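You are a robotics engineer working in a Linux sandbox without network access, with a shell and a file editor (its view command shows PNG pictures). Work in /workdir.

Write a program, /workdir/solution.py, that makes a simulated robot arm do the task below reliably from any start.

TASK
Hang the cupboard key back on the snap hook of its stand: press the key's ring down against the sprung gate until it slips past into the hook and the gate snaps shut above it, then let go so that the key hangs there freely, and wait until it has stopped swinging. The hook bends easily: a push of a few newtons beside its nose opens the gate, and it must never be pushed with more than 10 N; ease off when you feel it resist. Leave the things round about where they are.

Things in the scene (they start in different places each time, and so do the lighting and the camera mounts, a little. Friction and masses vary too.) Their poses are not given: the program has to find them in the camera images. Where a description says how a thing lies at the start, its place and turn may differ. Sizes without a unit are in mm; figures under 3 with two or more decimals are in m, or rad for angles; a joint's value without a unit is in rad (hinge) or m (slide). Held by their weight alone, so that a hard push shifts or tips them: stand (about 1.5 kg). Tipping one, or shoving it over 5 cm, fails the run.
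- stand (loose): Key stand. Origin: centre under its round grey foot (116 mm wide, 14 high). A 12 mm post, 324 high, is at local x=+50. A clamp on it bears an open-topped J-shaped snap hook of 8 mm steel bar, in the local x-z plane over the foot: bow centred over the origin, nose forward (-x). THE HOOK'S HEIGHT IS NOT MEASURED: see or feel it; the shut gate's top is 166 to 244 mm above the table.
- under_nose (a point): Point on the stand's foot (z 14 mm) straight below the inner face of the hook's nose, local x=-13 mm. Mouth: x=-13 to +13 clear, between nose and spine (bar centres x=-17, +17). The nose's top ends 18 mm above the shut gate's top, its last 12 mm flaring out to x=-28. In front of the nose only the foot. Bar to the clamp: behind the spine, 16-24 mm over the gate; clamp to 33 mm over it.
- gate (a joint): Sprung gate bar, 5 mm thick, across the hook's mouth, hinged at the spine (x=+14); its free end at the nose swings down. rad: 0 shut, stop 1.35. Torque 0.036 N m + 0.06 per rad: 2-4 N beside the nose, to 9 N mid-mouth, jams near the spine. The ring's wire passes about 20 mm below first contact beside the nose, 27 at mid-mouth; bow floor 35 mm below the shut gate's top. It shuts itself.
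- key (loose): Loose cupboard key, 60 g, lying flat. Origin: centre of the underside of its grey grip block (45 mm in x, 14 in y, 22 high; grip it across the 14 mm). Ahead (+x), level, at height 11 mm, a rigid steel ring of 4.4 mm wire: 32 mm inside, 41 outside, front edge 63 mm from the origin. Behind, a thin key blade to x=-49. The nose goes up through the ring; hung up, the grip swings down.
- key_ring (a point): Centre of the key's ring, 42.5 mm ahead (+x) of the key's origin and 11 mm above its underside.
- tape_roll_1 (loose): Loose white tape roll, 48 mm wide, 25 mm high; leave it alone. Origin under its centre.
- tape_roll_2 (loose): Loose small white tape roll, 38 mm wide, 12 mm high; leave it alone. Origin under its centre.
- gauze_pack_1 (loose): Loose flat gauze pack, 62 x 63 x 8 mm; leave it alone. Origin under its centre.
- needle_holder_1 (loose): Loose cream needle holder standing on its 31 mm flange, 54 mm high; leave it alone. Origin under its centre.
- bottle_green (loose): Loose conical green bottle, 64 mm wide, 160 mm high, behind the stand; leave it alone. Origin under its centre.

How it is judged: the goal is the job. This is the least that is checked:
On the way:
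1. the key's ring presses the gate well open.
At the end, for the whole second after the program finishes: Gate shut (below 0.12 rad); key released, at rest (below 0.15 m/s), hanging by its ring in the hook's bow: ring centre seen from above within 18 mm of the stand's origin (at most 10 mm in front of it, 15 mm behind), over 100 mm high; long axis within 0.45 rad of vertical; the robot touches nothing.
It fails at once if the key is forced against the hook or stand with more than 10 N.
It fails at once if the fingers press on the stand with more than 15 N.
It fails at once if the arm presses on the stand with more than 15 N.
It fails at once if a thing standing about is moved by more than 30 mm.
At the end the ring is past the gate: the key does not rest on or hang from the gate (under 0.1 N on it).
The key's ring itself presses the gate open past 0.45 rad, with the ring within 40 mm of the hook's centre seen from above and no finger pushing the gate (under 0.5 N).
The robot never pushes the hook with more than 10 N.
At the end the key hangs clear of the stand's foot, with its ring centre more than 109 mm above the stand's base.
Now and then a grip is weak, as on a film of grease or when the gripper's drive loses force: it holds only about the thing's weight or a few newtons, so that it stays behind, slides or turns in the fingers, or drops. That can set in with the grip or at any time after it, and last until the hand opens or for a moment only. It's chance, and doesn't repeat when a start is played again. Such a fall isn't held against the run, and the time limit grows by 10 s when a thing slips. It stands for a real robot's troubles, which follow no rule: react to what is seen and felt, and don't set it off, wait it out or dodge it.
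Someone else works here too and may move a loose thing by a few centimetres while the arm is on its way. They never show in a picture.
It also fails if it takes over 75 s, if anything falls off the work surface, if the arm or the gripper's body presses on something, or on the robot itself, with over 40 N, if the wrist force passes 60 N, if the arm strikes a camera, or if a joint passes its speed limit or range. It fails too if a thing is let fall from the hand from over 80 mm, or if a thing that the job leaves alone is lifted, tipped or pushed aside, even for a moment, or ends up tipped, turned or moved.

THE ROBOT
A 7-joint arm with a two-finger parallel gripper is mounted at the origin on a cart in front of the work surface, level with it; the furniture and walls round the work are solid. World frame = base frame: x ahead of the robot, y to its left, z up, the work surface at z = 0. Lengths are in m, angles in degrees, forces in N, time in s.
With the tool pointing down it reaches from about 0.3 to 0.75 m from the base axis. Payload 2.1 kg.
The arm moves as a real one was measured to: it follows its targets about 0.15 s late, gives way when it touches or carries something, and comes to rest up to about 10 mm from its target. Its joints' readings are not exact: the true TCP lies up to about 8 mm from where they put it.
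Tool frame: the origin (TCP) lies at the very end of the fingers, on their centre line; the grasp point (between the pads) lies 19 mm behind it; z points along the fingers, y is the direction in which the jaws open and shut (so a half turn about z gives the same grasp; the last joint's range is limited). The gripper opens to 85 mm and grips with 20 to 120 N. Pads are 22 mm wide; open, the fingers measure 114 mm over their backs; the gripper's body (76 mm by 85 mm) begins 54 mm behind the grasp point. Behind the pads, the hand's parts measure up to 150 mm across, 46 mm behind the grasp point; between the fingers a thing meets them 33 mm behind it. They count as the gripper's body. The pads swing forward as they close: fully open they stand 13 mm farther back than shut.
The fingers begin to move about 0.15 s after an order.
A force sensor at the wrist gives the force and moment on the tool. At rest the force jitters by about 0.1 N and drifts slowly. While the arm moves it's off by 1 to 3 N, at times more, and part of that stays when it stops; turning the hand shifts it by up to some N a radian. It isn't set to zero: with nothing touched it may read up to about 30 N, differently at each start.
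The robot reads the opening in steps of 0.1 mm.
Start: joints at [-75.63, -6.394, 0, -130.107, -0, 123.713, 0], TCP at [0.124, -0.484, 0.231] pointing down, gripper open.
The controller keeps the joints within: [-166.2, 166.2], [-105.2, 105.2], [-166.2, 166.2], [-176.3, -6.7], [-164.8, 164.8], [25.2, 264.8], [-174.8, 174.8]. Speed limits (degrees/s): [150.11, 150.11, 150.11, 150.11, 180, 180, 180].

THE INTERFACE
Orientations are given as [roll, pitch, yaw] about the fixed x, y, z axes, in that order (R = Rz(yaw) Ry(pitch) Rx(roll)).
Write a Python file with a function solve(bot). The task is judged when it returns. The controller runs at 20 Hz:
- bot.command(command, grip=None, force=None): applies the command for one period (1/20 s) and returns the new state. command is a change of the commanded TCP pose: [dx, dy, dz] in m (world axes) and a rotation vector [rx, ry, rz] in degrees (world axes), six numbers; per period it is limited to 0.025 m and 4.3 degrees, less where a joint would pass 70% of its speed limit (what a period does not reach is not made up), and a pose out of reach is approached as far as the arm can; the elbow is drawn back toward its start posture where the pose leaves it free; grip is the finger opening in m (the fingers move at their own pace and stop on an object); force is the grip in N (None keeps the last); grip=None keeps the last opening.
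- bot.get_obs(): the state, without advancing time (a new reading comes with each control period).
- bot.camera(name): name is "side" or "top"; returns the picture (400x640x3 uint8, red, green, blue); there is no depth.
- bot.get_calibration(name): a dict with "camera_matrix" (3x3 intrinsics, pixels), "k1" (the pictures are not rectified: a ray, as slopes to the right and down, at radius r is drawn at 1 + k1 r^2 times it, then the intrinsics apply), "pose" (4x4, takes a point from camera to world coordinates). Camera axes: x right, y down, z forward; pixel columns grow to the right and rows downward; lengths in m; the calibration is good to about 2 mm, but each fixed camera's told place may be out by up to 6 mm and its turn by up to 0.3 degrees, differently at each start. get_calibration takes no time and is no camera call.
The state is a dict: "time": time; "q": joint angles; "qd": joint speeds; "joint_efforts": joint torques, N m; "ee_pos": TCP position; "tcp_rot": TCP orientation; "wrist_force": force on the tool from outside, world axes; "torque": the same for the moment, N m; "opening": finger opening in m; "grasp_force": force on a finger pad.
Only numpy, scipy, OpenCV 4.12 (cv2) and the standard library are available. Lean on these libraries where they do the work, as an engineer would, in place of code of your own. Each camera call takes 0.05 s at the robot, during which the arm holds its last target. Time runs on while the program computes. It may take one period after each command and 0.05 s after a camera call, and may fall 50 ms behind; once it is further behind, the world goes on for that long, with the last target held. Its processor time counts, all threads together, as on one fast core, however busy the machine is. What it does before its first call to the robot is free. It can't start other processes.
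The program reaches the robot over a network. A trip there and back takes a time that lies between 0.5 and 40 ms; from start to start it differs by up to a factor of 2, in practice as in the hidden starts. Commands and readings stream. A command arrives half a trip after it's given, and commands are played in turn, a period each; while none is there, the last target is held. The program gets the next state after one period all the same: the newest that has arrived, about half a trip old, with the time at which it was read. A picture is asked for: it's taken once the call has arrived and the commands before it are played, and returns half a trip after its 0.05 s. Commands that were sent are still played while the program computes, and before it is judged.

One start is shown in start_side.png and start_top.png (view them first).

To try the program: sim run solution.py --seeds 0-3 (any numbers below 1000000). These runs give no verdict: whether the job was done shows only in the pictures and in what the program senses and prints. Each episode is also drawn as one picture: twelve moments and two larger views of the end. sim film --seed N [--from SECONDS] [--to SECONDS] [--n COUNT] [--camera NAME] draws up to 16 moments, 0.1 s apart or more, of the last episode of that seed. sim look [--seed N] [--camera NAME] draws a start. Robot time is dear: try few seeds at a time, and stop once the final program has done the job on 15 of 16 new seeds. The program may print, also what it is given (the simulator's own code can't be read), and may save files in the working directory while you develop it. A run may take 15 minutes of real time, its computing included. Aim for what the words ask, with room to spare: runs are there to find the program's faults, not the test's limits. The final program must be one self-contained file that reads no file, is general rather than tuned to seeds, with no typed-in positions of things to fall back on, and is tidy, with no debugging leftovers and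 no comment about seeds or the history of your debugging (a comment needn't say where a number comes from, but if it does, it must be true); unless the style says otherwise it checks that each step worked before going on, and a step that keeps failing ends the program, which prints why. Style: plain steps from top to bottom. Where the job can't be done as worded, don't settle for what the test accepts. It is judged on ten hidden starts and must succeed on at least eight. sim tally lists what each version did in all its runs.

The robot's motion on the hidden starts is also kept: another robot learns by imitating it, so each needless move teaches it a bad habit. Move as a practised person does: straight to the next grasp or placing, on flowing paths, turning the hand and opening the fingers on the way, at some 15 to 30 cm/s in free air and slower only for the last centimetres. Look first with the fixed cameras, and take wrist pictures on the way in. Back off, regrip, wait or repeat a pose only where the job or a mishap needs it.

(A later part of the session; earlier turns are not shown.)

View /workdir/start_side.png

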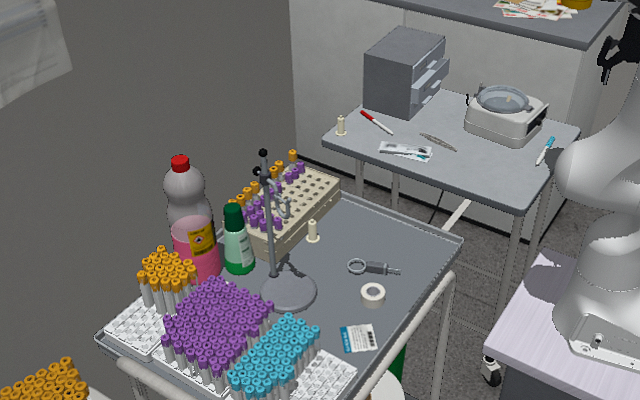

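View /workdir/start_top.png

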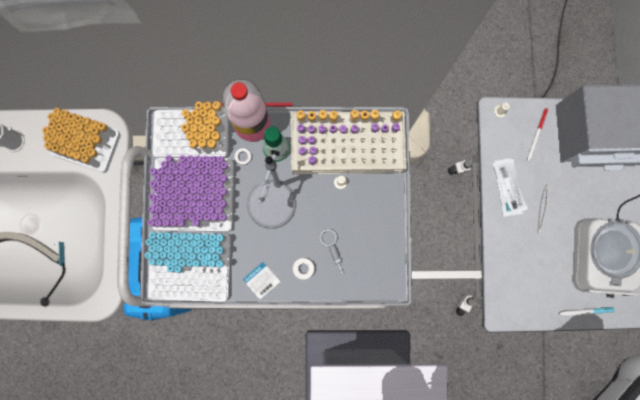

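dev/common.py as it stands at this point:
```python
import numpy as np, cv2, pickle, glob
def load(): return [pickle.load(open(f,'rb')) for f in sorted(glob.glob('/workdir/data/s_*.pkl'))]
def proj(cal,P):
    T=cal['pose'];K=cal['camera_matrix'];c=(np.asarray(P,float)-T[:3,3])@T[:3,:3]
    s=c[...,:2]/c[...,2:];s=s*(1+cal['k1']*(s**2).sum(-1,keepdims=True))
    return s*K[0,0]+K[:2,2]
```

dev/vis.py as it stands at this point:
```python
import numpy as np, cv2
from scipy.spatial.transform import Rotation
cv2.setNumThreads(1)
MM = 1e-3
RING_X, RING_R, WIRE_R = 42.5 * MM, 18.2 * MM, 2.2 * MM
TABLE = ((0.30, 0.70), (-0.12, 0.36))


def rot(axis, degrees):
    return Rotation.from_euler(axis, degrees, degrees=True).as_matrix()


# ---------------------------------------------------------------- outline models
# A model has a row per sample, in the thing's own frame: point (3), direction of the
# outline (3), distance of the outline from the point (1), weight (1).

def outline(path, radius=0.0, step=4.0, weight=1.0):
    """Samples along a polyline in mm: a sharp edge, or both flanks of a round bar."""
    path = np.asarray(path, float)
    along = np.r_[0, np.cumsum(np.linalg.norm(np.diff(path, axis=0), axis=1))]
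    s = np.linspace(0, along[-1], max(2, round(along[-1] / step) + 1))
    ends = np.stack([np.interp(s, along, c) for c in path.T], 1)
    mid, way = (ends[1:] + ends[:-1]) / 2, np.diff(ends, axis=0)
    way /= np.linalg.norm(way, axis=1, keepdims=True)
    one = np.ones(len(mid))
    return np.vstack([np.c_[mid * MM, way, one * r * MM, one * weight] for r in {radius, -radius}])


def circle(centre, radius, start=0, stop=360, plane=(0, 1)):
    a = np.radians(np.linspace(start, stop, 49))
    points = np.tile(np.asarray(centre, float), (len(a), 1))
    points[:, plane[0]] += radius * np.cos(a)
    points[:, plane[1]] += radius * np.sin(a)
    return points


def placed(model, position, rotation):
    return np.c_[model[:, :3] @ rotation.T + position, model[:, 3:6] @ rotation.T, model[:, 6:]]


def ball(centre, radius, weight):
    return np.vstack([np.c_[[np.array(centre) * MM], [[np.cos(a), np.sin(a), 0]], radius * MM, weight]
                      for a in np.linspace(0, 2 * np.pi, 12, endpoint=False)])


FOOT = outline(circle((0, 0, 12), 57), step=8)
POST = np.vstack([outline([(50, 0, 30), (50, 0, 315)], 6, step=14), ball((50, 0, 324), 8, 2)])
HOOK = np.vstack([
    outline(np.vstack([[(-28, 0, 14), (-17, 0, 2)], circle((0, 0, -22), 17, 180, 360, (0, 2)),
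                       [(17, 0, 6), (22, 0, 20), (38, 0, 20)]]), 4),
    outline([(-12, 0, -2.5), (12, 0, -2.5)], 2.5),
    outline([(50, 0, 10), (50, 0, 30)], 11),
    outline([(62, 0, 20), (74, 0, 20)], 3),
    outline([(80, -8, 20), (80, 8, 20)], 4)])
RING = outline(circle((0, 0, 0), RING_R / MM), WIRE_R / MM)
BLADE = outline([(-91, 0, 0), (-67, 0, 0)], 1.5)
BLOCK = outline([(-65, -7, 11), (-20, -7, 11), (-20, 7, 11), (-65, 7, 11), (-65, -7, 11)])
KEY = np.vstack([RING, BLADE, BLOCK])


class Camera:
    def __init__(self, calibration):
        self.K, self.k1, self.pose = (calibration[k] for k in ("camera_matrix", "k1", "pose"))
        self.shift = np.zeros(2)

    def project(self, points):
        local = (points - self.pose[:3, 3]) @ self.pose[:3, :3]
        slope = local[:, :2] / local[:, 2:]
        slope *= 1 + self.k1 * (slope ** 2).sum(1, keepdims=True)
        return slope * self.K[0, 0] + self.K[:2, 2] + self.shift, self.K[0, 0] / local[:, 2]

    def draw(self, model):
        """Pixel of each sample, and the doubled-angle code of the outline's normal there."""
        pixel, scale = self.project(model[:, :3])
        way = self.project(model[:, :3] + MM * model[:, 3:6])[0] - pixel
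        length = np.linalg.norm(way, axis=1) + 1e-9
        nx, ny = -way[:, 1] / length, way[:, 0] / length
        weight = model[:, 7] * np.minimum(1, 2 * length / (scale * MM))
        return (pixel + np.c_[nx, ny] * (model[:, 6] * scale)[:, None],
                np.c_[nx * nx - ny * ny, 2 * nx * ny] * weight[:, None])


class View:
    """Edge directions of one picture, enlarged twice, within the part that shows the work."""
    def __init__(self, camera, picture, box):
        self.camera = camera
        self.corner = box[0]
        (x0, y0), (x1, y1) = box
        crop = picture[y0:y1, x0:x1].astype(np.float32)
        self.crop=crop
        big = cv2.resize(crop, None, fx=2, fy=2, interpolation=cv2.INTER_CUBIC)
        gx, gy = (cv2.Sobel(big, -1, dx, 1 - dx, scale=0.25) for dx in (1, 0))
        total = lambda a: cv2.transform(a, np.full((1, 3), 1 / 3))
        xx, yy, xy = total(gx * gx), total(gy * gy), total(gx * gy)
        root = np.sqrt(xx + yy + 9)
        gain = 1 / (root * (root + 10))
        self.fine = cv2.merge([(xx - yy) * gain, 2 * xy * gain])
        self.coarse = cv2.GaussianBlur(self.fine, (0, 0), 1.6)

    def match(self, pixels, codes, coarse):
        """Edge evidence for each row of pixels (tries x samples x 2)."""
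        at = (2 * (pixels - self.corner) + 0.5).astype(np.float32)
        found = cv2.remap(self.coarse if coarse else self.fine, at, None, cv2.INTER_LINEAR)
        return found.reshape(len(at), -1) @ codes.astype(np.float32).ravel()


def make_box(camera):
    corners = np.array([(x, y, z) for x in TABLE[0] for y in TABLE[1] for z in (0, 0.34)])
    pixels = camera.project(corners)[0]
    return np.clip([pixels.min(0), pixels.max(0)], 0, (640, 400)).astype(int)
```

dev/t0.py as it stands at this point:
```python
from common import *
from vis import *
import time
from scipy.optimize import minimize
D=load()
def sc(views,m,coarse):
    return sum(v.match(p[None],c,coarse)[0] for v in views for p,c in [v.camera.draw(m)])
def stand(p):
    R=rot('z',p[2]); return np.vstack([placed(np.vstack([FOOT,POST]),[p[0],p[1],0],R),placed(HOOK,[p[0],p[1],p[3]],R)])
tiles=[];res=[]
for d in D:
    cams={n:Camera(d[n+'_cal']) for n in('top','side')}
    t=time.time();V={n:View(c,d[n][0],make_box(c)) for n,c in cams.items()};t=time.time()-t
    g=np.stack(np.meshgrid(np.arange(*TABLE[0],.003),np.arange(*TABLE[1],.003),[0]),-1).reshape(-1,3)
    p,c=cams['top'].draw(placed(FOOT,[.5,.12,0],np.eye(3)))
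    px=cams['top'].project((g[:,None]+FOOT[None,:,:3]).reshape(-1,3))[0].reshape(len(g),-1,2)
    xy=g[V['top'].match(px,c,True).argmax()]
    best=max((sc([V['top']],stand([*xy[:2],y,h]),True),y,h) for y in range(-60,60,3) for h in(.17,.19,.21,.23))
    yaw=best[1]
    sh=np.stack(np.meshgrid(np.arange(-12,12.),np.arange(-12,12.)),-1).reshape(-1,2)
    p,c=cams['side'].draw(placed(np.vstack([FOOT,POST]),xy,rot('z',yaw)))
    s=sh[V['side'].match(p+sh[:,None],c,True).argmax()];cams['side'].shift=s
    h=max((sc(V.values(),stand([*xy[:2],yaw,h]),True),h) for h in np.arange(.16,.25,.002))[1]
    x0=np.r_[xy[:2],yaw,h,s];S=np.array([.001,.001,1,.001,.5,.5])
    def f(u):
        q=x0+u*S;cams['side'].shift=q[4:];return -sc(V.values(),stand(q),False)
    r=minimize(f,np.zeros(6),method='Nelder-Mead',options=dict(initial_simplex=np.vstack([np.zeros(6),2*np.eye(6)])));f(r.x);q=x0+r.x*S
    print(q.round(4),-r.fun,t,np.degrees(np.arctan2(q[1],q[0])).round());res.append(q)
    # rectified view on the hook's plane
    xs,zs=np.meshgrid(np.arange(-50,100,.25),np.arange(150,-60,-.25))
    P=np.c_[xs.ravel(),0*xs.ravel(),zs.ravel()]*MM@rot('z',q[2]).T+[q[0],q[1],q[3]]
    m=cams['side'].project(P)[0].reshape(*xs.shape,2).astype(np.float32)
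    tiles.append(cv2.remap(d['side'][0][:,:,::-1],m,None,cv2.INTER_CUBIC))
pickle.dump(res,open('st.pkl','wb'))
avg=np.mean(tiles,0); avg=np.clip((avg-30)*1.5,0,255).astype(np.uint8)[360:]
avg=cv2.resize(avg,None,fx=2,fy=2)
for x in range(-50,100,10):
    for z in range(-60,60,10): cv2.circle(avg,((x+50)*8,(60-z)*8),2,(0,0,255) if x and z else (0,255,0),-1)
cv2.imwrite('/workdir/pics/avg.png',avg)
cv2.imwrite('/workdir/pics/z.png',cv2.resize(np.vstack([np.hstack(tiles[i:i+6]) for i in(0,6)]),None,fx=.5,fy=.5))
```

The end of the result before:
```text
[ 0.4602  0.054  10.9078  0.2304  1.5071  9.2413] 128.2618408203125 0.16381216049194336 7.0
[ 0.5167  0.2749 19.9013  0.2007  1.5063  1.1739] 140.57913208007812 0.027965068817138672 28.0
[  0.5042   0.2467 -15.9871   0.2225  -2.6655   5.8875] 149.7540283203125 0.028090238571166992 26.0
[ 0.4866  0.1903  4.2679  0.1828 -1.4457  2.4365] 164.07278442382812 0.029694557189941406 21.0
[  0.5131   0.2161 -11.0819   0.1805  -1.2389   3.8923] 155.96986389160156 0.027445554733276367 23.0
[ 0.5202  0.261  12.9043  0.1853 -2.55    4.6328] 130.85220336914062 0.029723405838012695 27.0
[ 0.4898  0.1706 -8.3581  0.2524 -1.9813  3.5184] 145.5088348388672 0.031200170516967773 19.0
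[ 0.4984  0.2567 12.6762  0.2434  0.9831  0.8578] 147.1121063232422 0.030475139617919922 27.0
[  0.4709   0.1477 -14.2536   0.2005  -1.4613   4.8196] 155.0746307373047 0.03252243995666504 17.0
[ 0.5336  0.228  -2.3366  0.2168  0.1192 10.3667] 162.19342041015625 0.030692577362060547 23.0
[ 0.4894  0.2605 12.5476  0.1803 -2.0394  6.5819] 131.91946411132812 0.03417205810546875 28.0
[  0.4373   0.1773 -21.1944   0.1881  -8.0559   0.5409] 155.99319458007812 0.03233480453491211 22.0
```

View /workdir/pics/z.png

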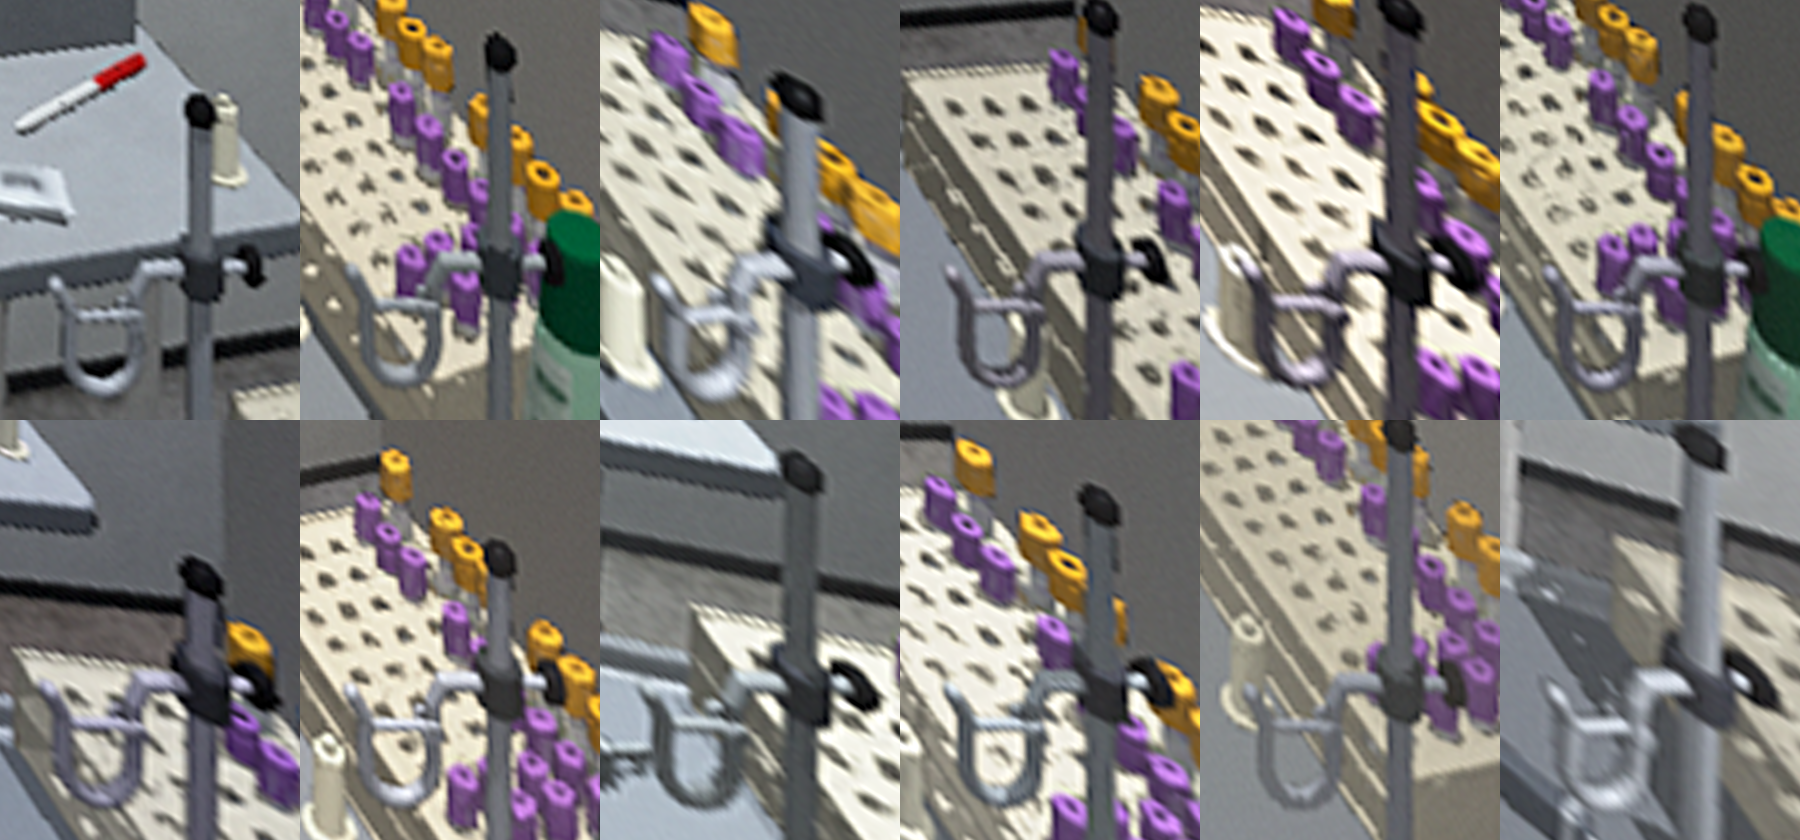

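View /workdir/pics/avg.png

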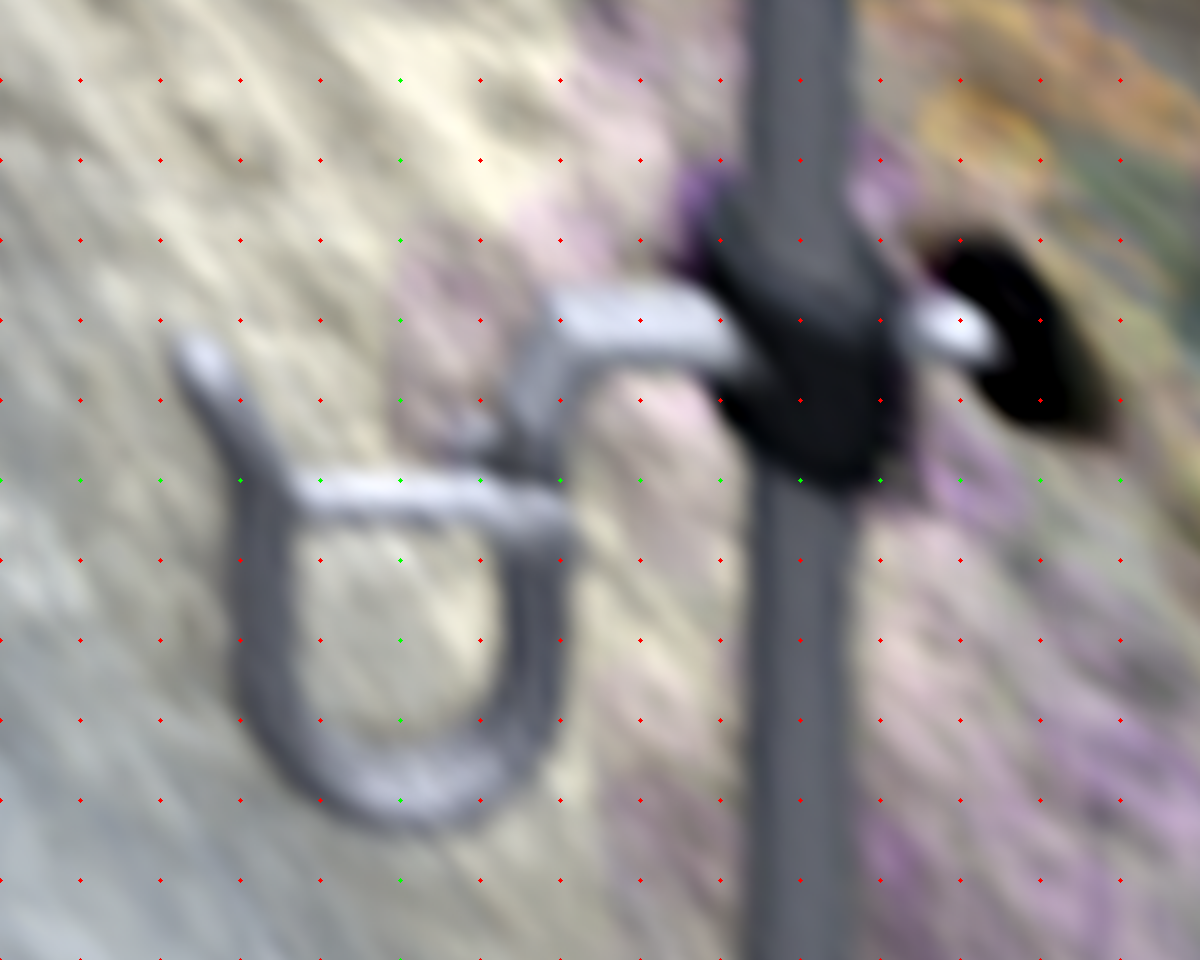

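```bash
cd /workdir/dev; cat > t1.py <<'E'
from common import *
from vis import *
D=load();res=pickle.load(open('st.pkl','rb'))
T=[]
for d,q in list(zip(D,res))[:12]:
    c=Camera(d['side_cal']);c.shift=q[4:]
    R=rot('z',q[2]);o=np.array([q[0],q[1],0])
    row=[]
    for ctr,w,h in(([50,0,324],30,30),([15,0,14],80,60)):
        p=c.project((R@np.array(ctr)*MM+o)[None])[0][0].round().astype(int)-[w//2,h//2]
        im=cv2.resize(d['side'][0][p[1]:p[1]+h,p[0]:p[0]+w,::-1],None,fx=6,fy=6,interpolation=cv2.INTER_CUBIC)
        for m,col in((np.vstack([FOOT,POST]),(0,0,255)),(outline(circle((0,0,0),58),step=8),(0,255,0))):
            for u in c.draw(placed(m,o,R))[0]: cv2.circle(im,tuple(((u-p+.5)*6-.5).round().astype(int).tolist()),1,col,-1)
        row.append(im)
    row[1][:120,-120:]=row[0][30:150,30:150];T.append(row[1])
cv2.imwrite('/workdir/pics/z.png',np.vstack([np.hstack(T[i:i+4]) for i in(0,4,8)]))
E
python3 t1.py
```

View /workdir/pics/z.png

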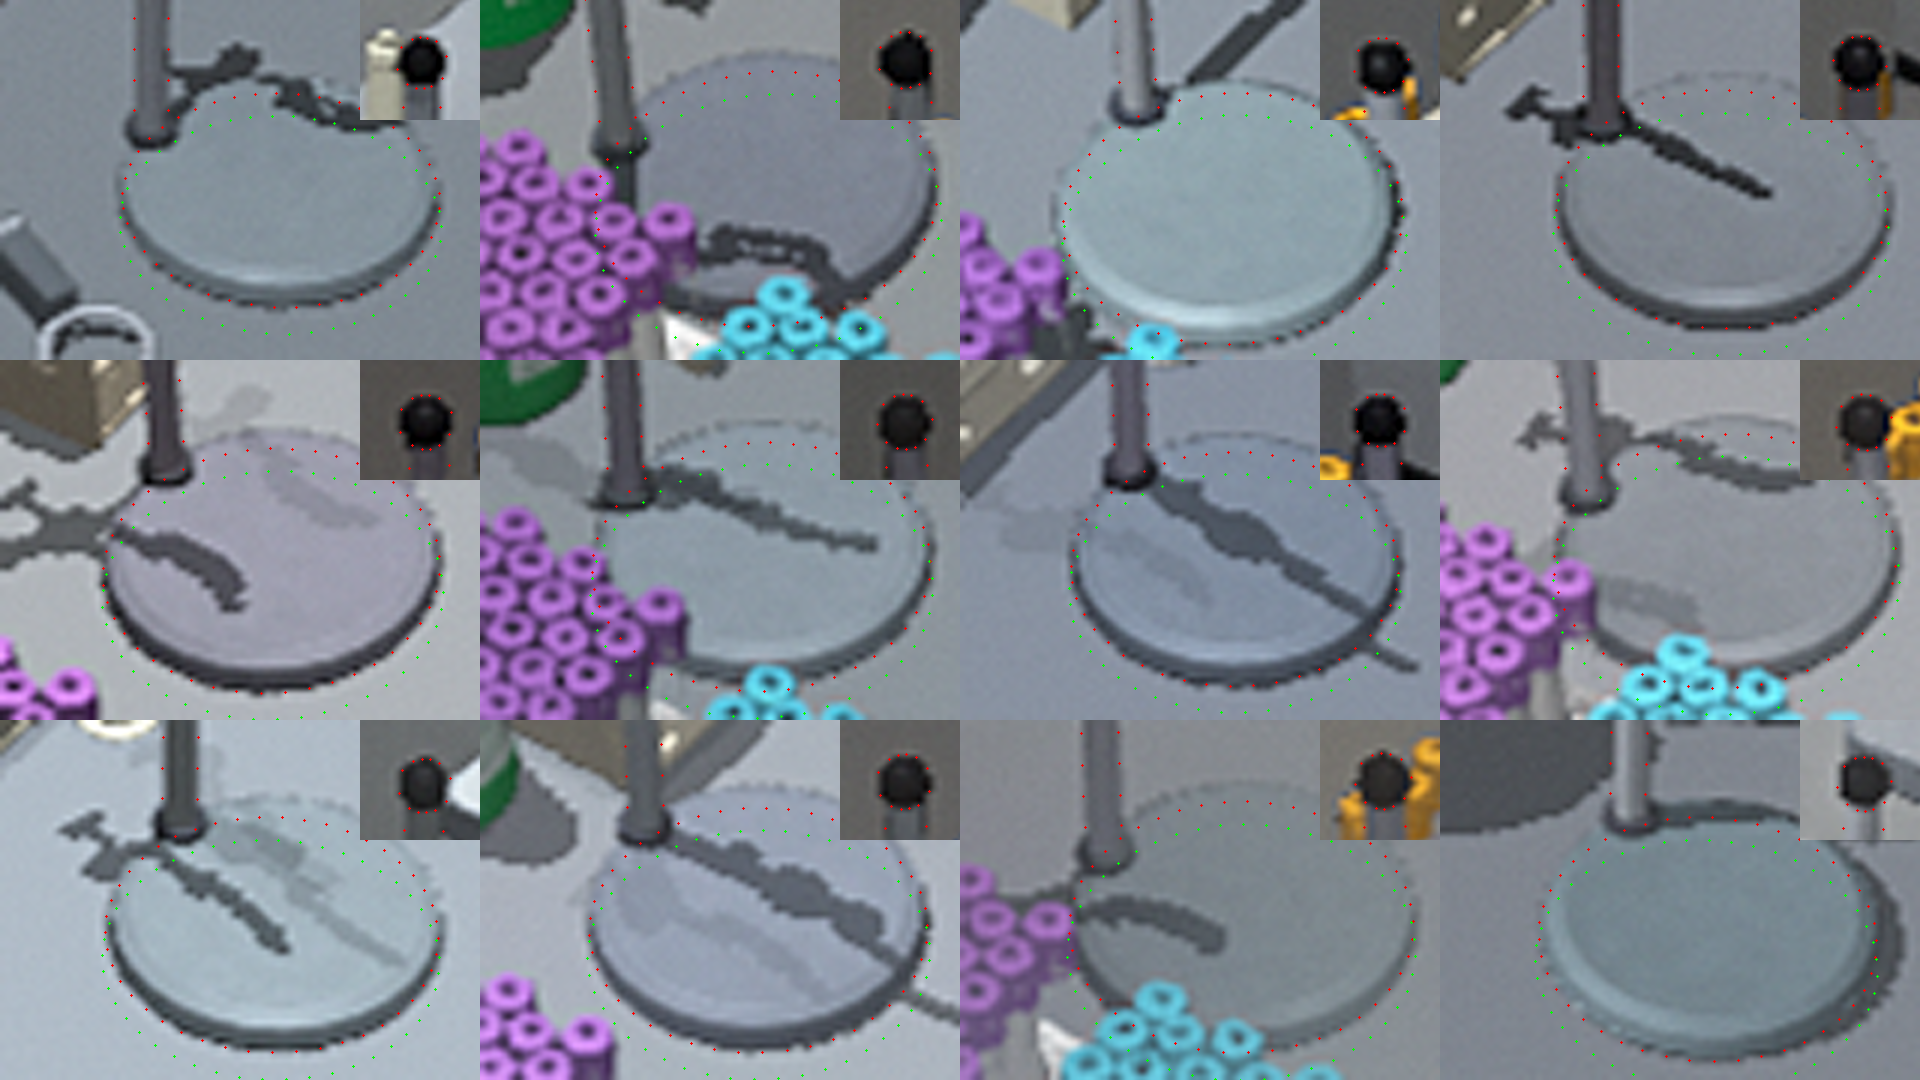

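```bash
cd /workdir/dev; python3 - <<'E'
s=open('vis.py').read()
s=s.replace("FOOT = outline(circle((0, 0, 12), 57), step=8)","FOOT = np.vstack([outline(circle((0, 0, z), 58), step=10, weight=0.7) for z in (0, 10)])")
s=s.replace("(50, 0, 315)], 6, step=14), ball((50, 0, 324), 8, 2)","(50, 0, 305)], 6, step=14), ball((50, 0, 315), 8, 2)")
s=s.replace("(-28, 0, 14), (-17, 0, 2)","(-25, 0, 15), (-17, 0, 2)").replace("(17, 0, 6), (22, 0, 20)","(17, 0, 10), (22, 0, 20)").replace("outline([(80, -8, 20), (80, 8, 20)], 4)","outline(circle((76, 0, 20), 10, plane=(1, 2)))").replace("(74, 0, 20)","(72, 0, 20)")
open('vis.py','w').write(s)
E
OMP_NUM_THREADS=1 python3 t0.py; python3 t1.py
cat > t2.py <<'E'
from common import *
from vis import *
from scipy.optimize import minimize
from scipy import ndimage
D=load();res=pickle.load(open('st.pkl','rb'))
def sc(views,m,coarse):
    return sum(v.match(p[None],c,coarse)[0] for v in views for p,c in [v.camera.draw(m)])
T=[];A=[]
for d,q in zip(D,res):
    cams={n:Camera(d[n+'_cal']) for n in('top','side')};cams['side'].shift=q[4:]
    V={n:View(c,d[n][0],make_box(c)) for n,c in cams.items()}
    G=np.stack(np.meshgrid(np.arange(*TABLE[0],.003),np.arange(*TABLE[1],.003),[.011]),-1)[:,:,0];g=G.reshape(-1,3)
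    s=0
    for v in V.values():
        mid=np.array([.5,.12,.011]);p,c=v.camera.draw(placed(RING,mid,np.eye(3)))
        p0,s0=v.camera.project(mid[None]);pg,sg=v.camera.project(g)
        s=s+v.match(pg[:,None]+(p-p0)[None]*(sg/s0)[:,None,None],c,True)
    S=s.reshape(G.shape[:2]);pk=np.where((S==ndimage.maximum_filter(S,5)).ravel())[0];pk=pk[np.argsort(-s[pk])[:8]]
    out=[]
    for i in pk:
        b=max((sc(V.values(),placed(KEY,g[i],rot('z',y)),True),y) for y in range(0,360,5))
        f=lambda u:-sc(V.values(),placed(KEY,g[i]+[u[0]*MM,u[1]*MM,0],rot('z',b[1]+u[2])),False)
        r=minimize(f,np.zeros(3),method='Nelder-Mead',options=dict(initial_simplex=np.vstack([np.zeros(3),2*np.eye(3)]),xatol=.1,fatol=.1))
        out.append((-r.fun,s[i],*(g[i][:2]+r.x[:2]*MM),b[1]+r.x[2]))
    out=np.array(sorted(out)[::-1]);print(out[0].round(3),out[1:3,:2].round(1).ravel())
    k=out[0];pos=np.r_[k[2:4],.011];R=rot('z',k[4])
    # per camera estimates
    for n,v in V.items():
        f=lambda u:-sc([v],placed(KEY,pos+[u[0]*MM,u[1]*MM,0],rot('z',k[4]+u[2])),False)
        r=minimize(f,np.zeros(3),method='Nelder-Mead',options=dict(initial_simplex=np.vstack([np.zeros(3),2*np.eye(3)])));print('      ',n,r.x.round(1),round(-r.fun,1), 'stand-local',((pos+R@[-.0425,0,0]-[q[0],q[1],0])@rot('z',q[2])).round(3))
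    row=[]
    for n,c in cams.items():
        w=h=60;p=c.project((pos+R@[-.035,0,0])[None])[0][0].round().astype(int)-30
        im=cv2.resize(d[n][0][p[1]:p[1]+h,p[0]:p[0]+w,::-1],None,fx=5,fy=5,interpolation=cv2.INTER_CUBIC)
        for u in c.draw(placed(KEY,pos,R))[0]: cv2.circle(im,tuple(((u-p+.5)*5-.5).round().astype(int).tolist()),1,(0,0,255),-1)
        row.append(im)
    T.append(np.hstack(row))
cv2.imwrite('/workdir/pics/k.png',np.vstack([np.hstack(T[i:i+3]) for i in(0,3,6,9)]))
E
python3 t2.py
```

View /workdir/pics/k.png

View /workdir/pics/z.png

```text
[0.4598 0.056  7.7443 0.217  1.6241 4.756 ] 150.553955078125 0.12540411949157715 7.0
[ 0.5167  0.2754 21.5655  0.1902  1.2912 -3.4674] 149.37025451660156 0.031516313552856445 28.0
[  0.5051   0.248  -18.0116   0.2113  -2.8428   2.1588] 167.65879821777344 0.02737283706665039 26.0
[ 0.487   0.19    3.5762  0.1729 -1.5395 -1.3399] 168.32469177246094 0.030329227447509766 21.0
[ 0.5137  0.2165 -9.8978  0.1691 -0.8069 -0.4009] 164.85400390625 0.029394865036010742 23.0
[ 0.5214  0.2616 15.8667  0.1736 -1.6464 -0.1101] 140.01910400390625 0.028073787689208984 27.0
[ 0.4909  0.1704 -7.3907  0.2426 -1.2888 -0.2346] 166.43472290039062 0.030576229095458984 19.0
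[ 0.5008  0.2575 13.1165  0.2342  2.0311 -3.1022] 162.32522583007812 0.027292490005493164 27.0
[  0.4719   0.147  -13.6257   0.1891  -0.9907   0.7006] 174.38409423828125 0.032123565673828125 17.0
[ 0.5346  0.2287 -2.4455  0.2053  0.4846  5.8279] 173.69012451171875 0.029867172241210938 23.0
[ 0.4898  0.2613 11.9445  0.1694 -1.7401  2.4145] 140.55055236816406 0.025798320770263672 28.0
[  0.4339   0.175  -20.6826   0.1757  -9.9791  -4.3863] 164.27223205566406 0.028781414031982422 22.0
[109.019  53.186   0.467   0.165 156.574] [63.2 47.8 57.2 36.5]
       top [ 0.7  0.4 -0.3] 51.1 stand-local [0.058 0.085 0.011]
       side [-0.  -0.4 -0.3] 61.5 stand-local [0.058 0.085 0.011]
[7.85160e+01 3.96720e+01 4.16000e-01 1.73000e-01 1.79847e+02] [59.3 44.4 49.2 22. ]
       top [-0.1  0.3  2.4] 38.0 stand-local [-0.091 -0.074  0.011]
       side [ 2.2 -1.3 -1.2] 48.4 stand-local [-0.091 -0.074  0.011]
[ 9.98960e+01  4.87520e+01  5.56000e-01 -1.50000e-02  3.52603e+02] [52.9 43.5 51.1 31.4]
       top [-0.2  0.1  2.9] 51.4 stand-local [ 0.088 -0.243  0.011]
       side [-0.1 -0.5 -0.9] 54.3 stand-local [ 0.088 -0.243  0.011]
[7.1221e+01 3.5963e+01 4.9900e-01 3.3000e-02 1.1470e+01] [57.6 35.2 53.2 45.6]
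       top [-0.2  0.2 -0.1] 31.5 stand-local [-0.04  -0.164  0.011]
       side [-4.7  0.5  5. ] 46.3 stand-local [-0.04  -0.164  0.011]
[87.39  38.559  0.503  0.095  7.972] [55.3 32.1 53.6 43.1]
       top [0.1 0.6 0. ] 41.0 stand-local [-0.03  -0.135  0.011]
       side [ 0.1 -0.3  1.6] 50.0 stand-local [-0.03  -0.135  0.011]
[7.34930e+01 3.18200e+01 5.14000e-01 4.20000e-02 3.12231e+02] [54.6 25.4 49.7 42.2]
       top [-0.7 -0.1  1.6] 30.6 stand-local [-0.086 -0.172  0.011]
       side [ 0.5 -0.1  0.4] 45.7 stand-local [-0.086 -0.172  0.011]
[8.0543e+01 4.2265e+01 4.6900e-01 2.0000e-03 4.9600e-01] [57.6 43.6 51.7 21.8]
       top [-0.1 -0.8 -0.6] 38.0 stand-local [-0.042 -0.176  0.011]
       side [-1.1  2.2  3.8] 47.4 stand-local [-0.042 -0.176  0.011]
[9.63400e+01 4.23000e+01 5.02000e-01 3.40000e-02 3.24662e+02] [52.6 41.4 47.7 24.9]
       top [-0.   0.2  2. ] 47.0 stand-local [-0.078 -0.186  0.011]
       side [-0.   0.1  0. ] 54.6 stand-local [-0.078 -0.186  0.011]
[8.2954e+01 3.7685e+01 4.6400e-01 2.1000e-02 1.6077e+02] [54.9 30.2 54.4 33.5]
       top [ 0.1  0.  -0.1] 34.3 stand-local [ 0.064 -0.129  0.011]
       side [ 2.2 -5.1  3.4] 53.1 stand-local [ 0.064 -0.129  0.011]
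[88.04  47.348  0.506  0.106 29.466] [58.1 30.7 55.4 41.4]
       top [-0.8  0.  -1.1] 41.2 stand-local [-0.059 -0.146  0.011]
       side [ 0.2 -0.8  2.3] 55.6 stand-local [-0.059 -0.146  0.011]
[6.63940e+01 3.56270e+01 4.48000e-01 8.70000e-02 1.21258e+02] [56.4 37.8 55.5 42.2]
       top [-0.2 -1.5  0.7] 33.2 stand-local [-0.062 -0.202  0.011]
       side [-0.1  0.5 -0.2] 36.0 stand-local [-0.062 -0.202  0.011]
[9.36490e+01 4.70230e+01 4.43000e-01 3.70000e-02 2.26458e+02] [49.2 29.4 46.1 19.3]
       top [ 2.2 -1.8 -1.4] 43.2 stand-local [ 0.074 -0.087  0.011]
       side [-0.  -0.2  0.3] 56.2 stand-local [ 0.074 -0.087  0.011]
```

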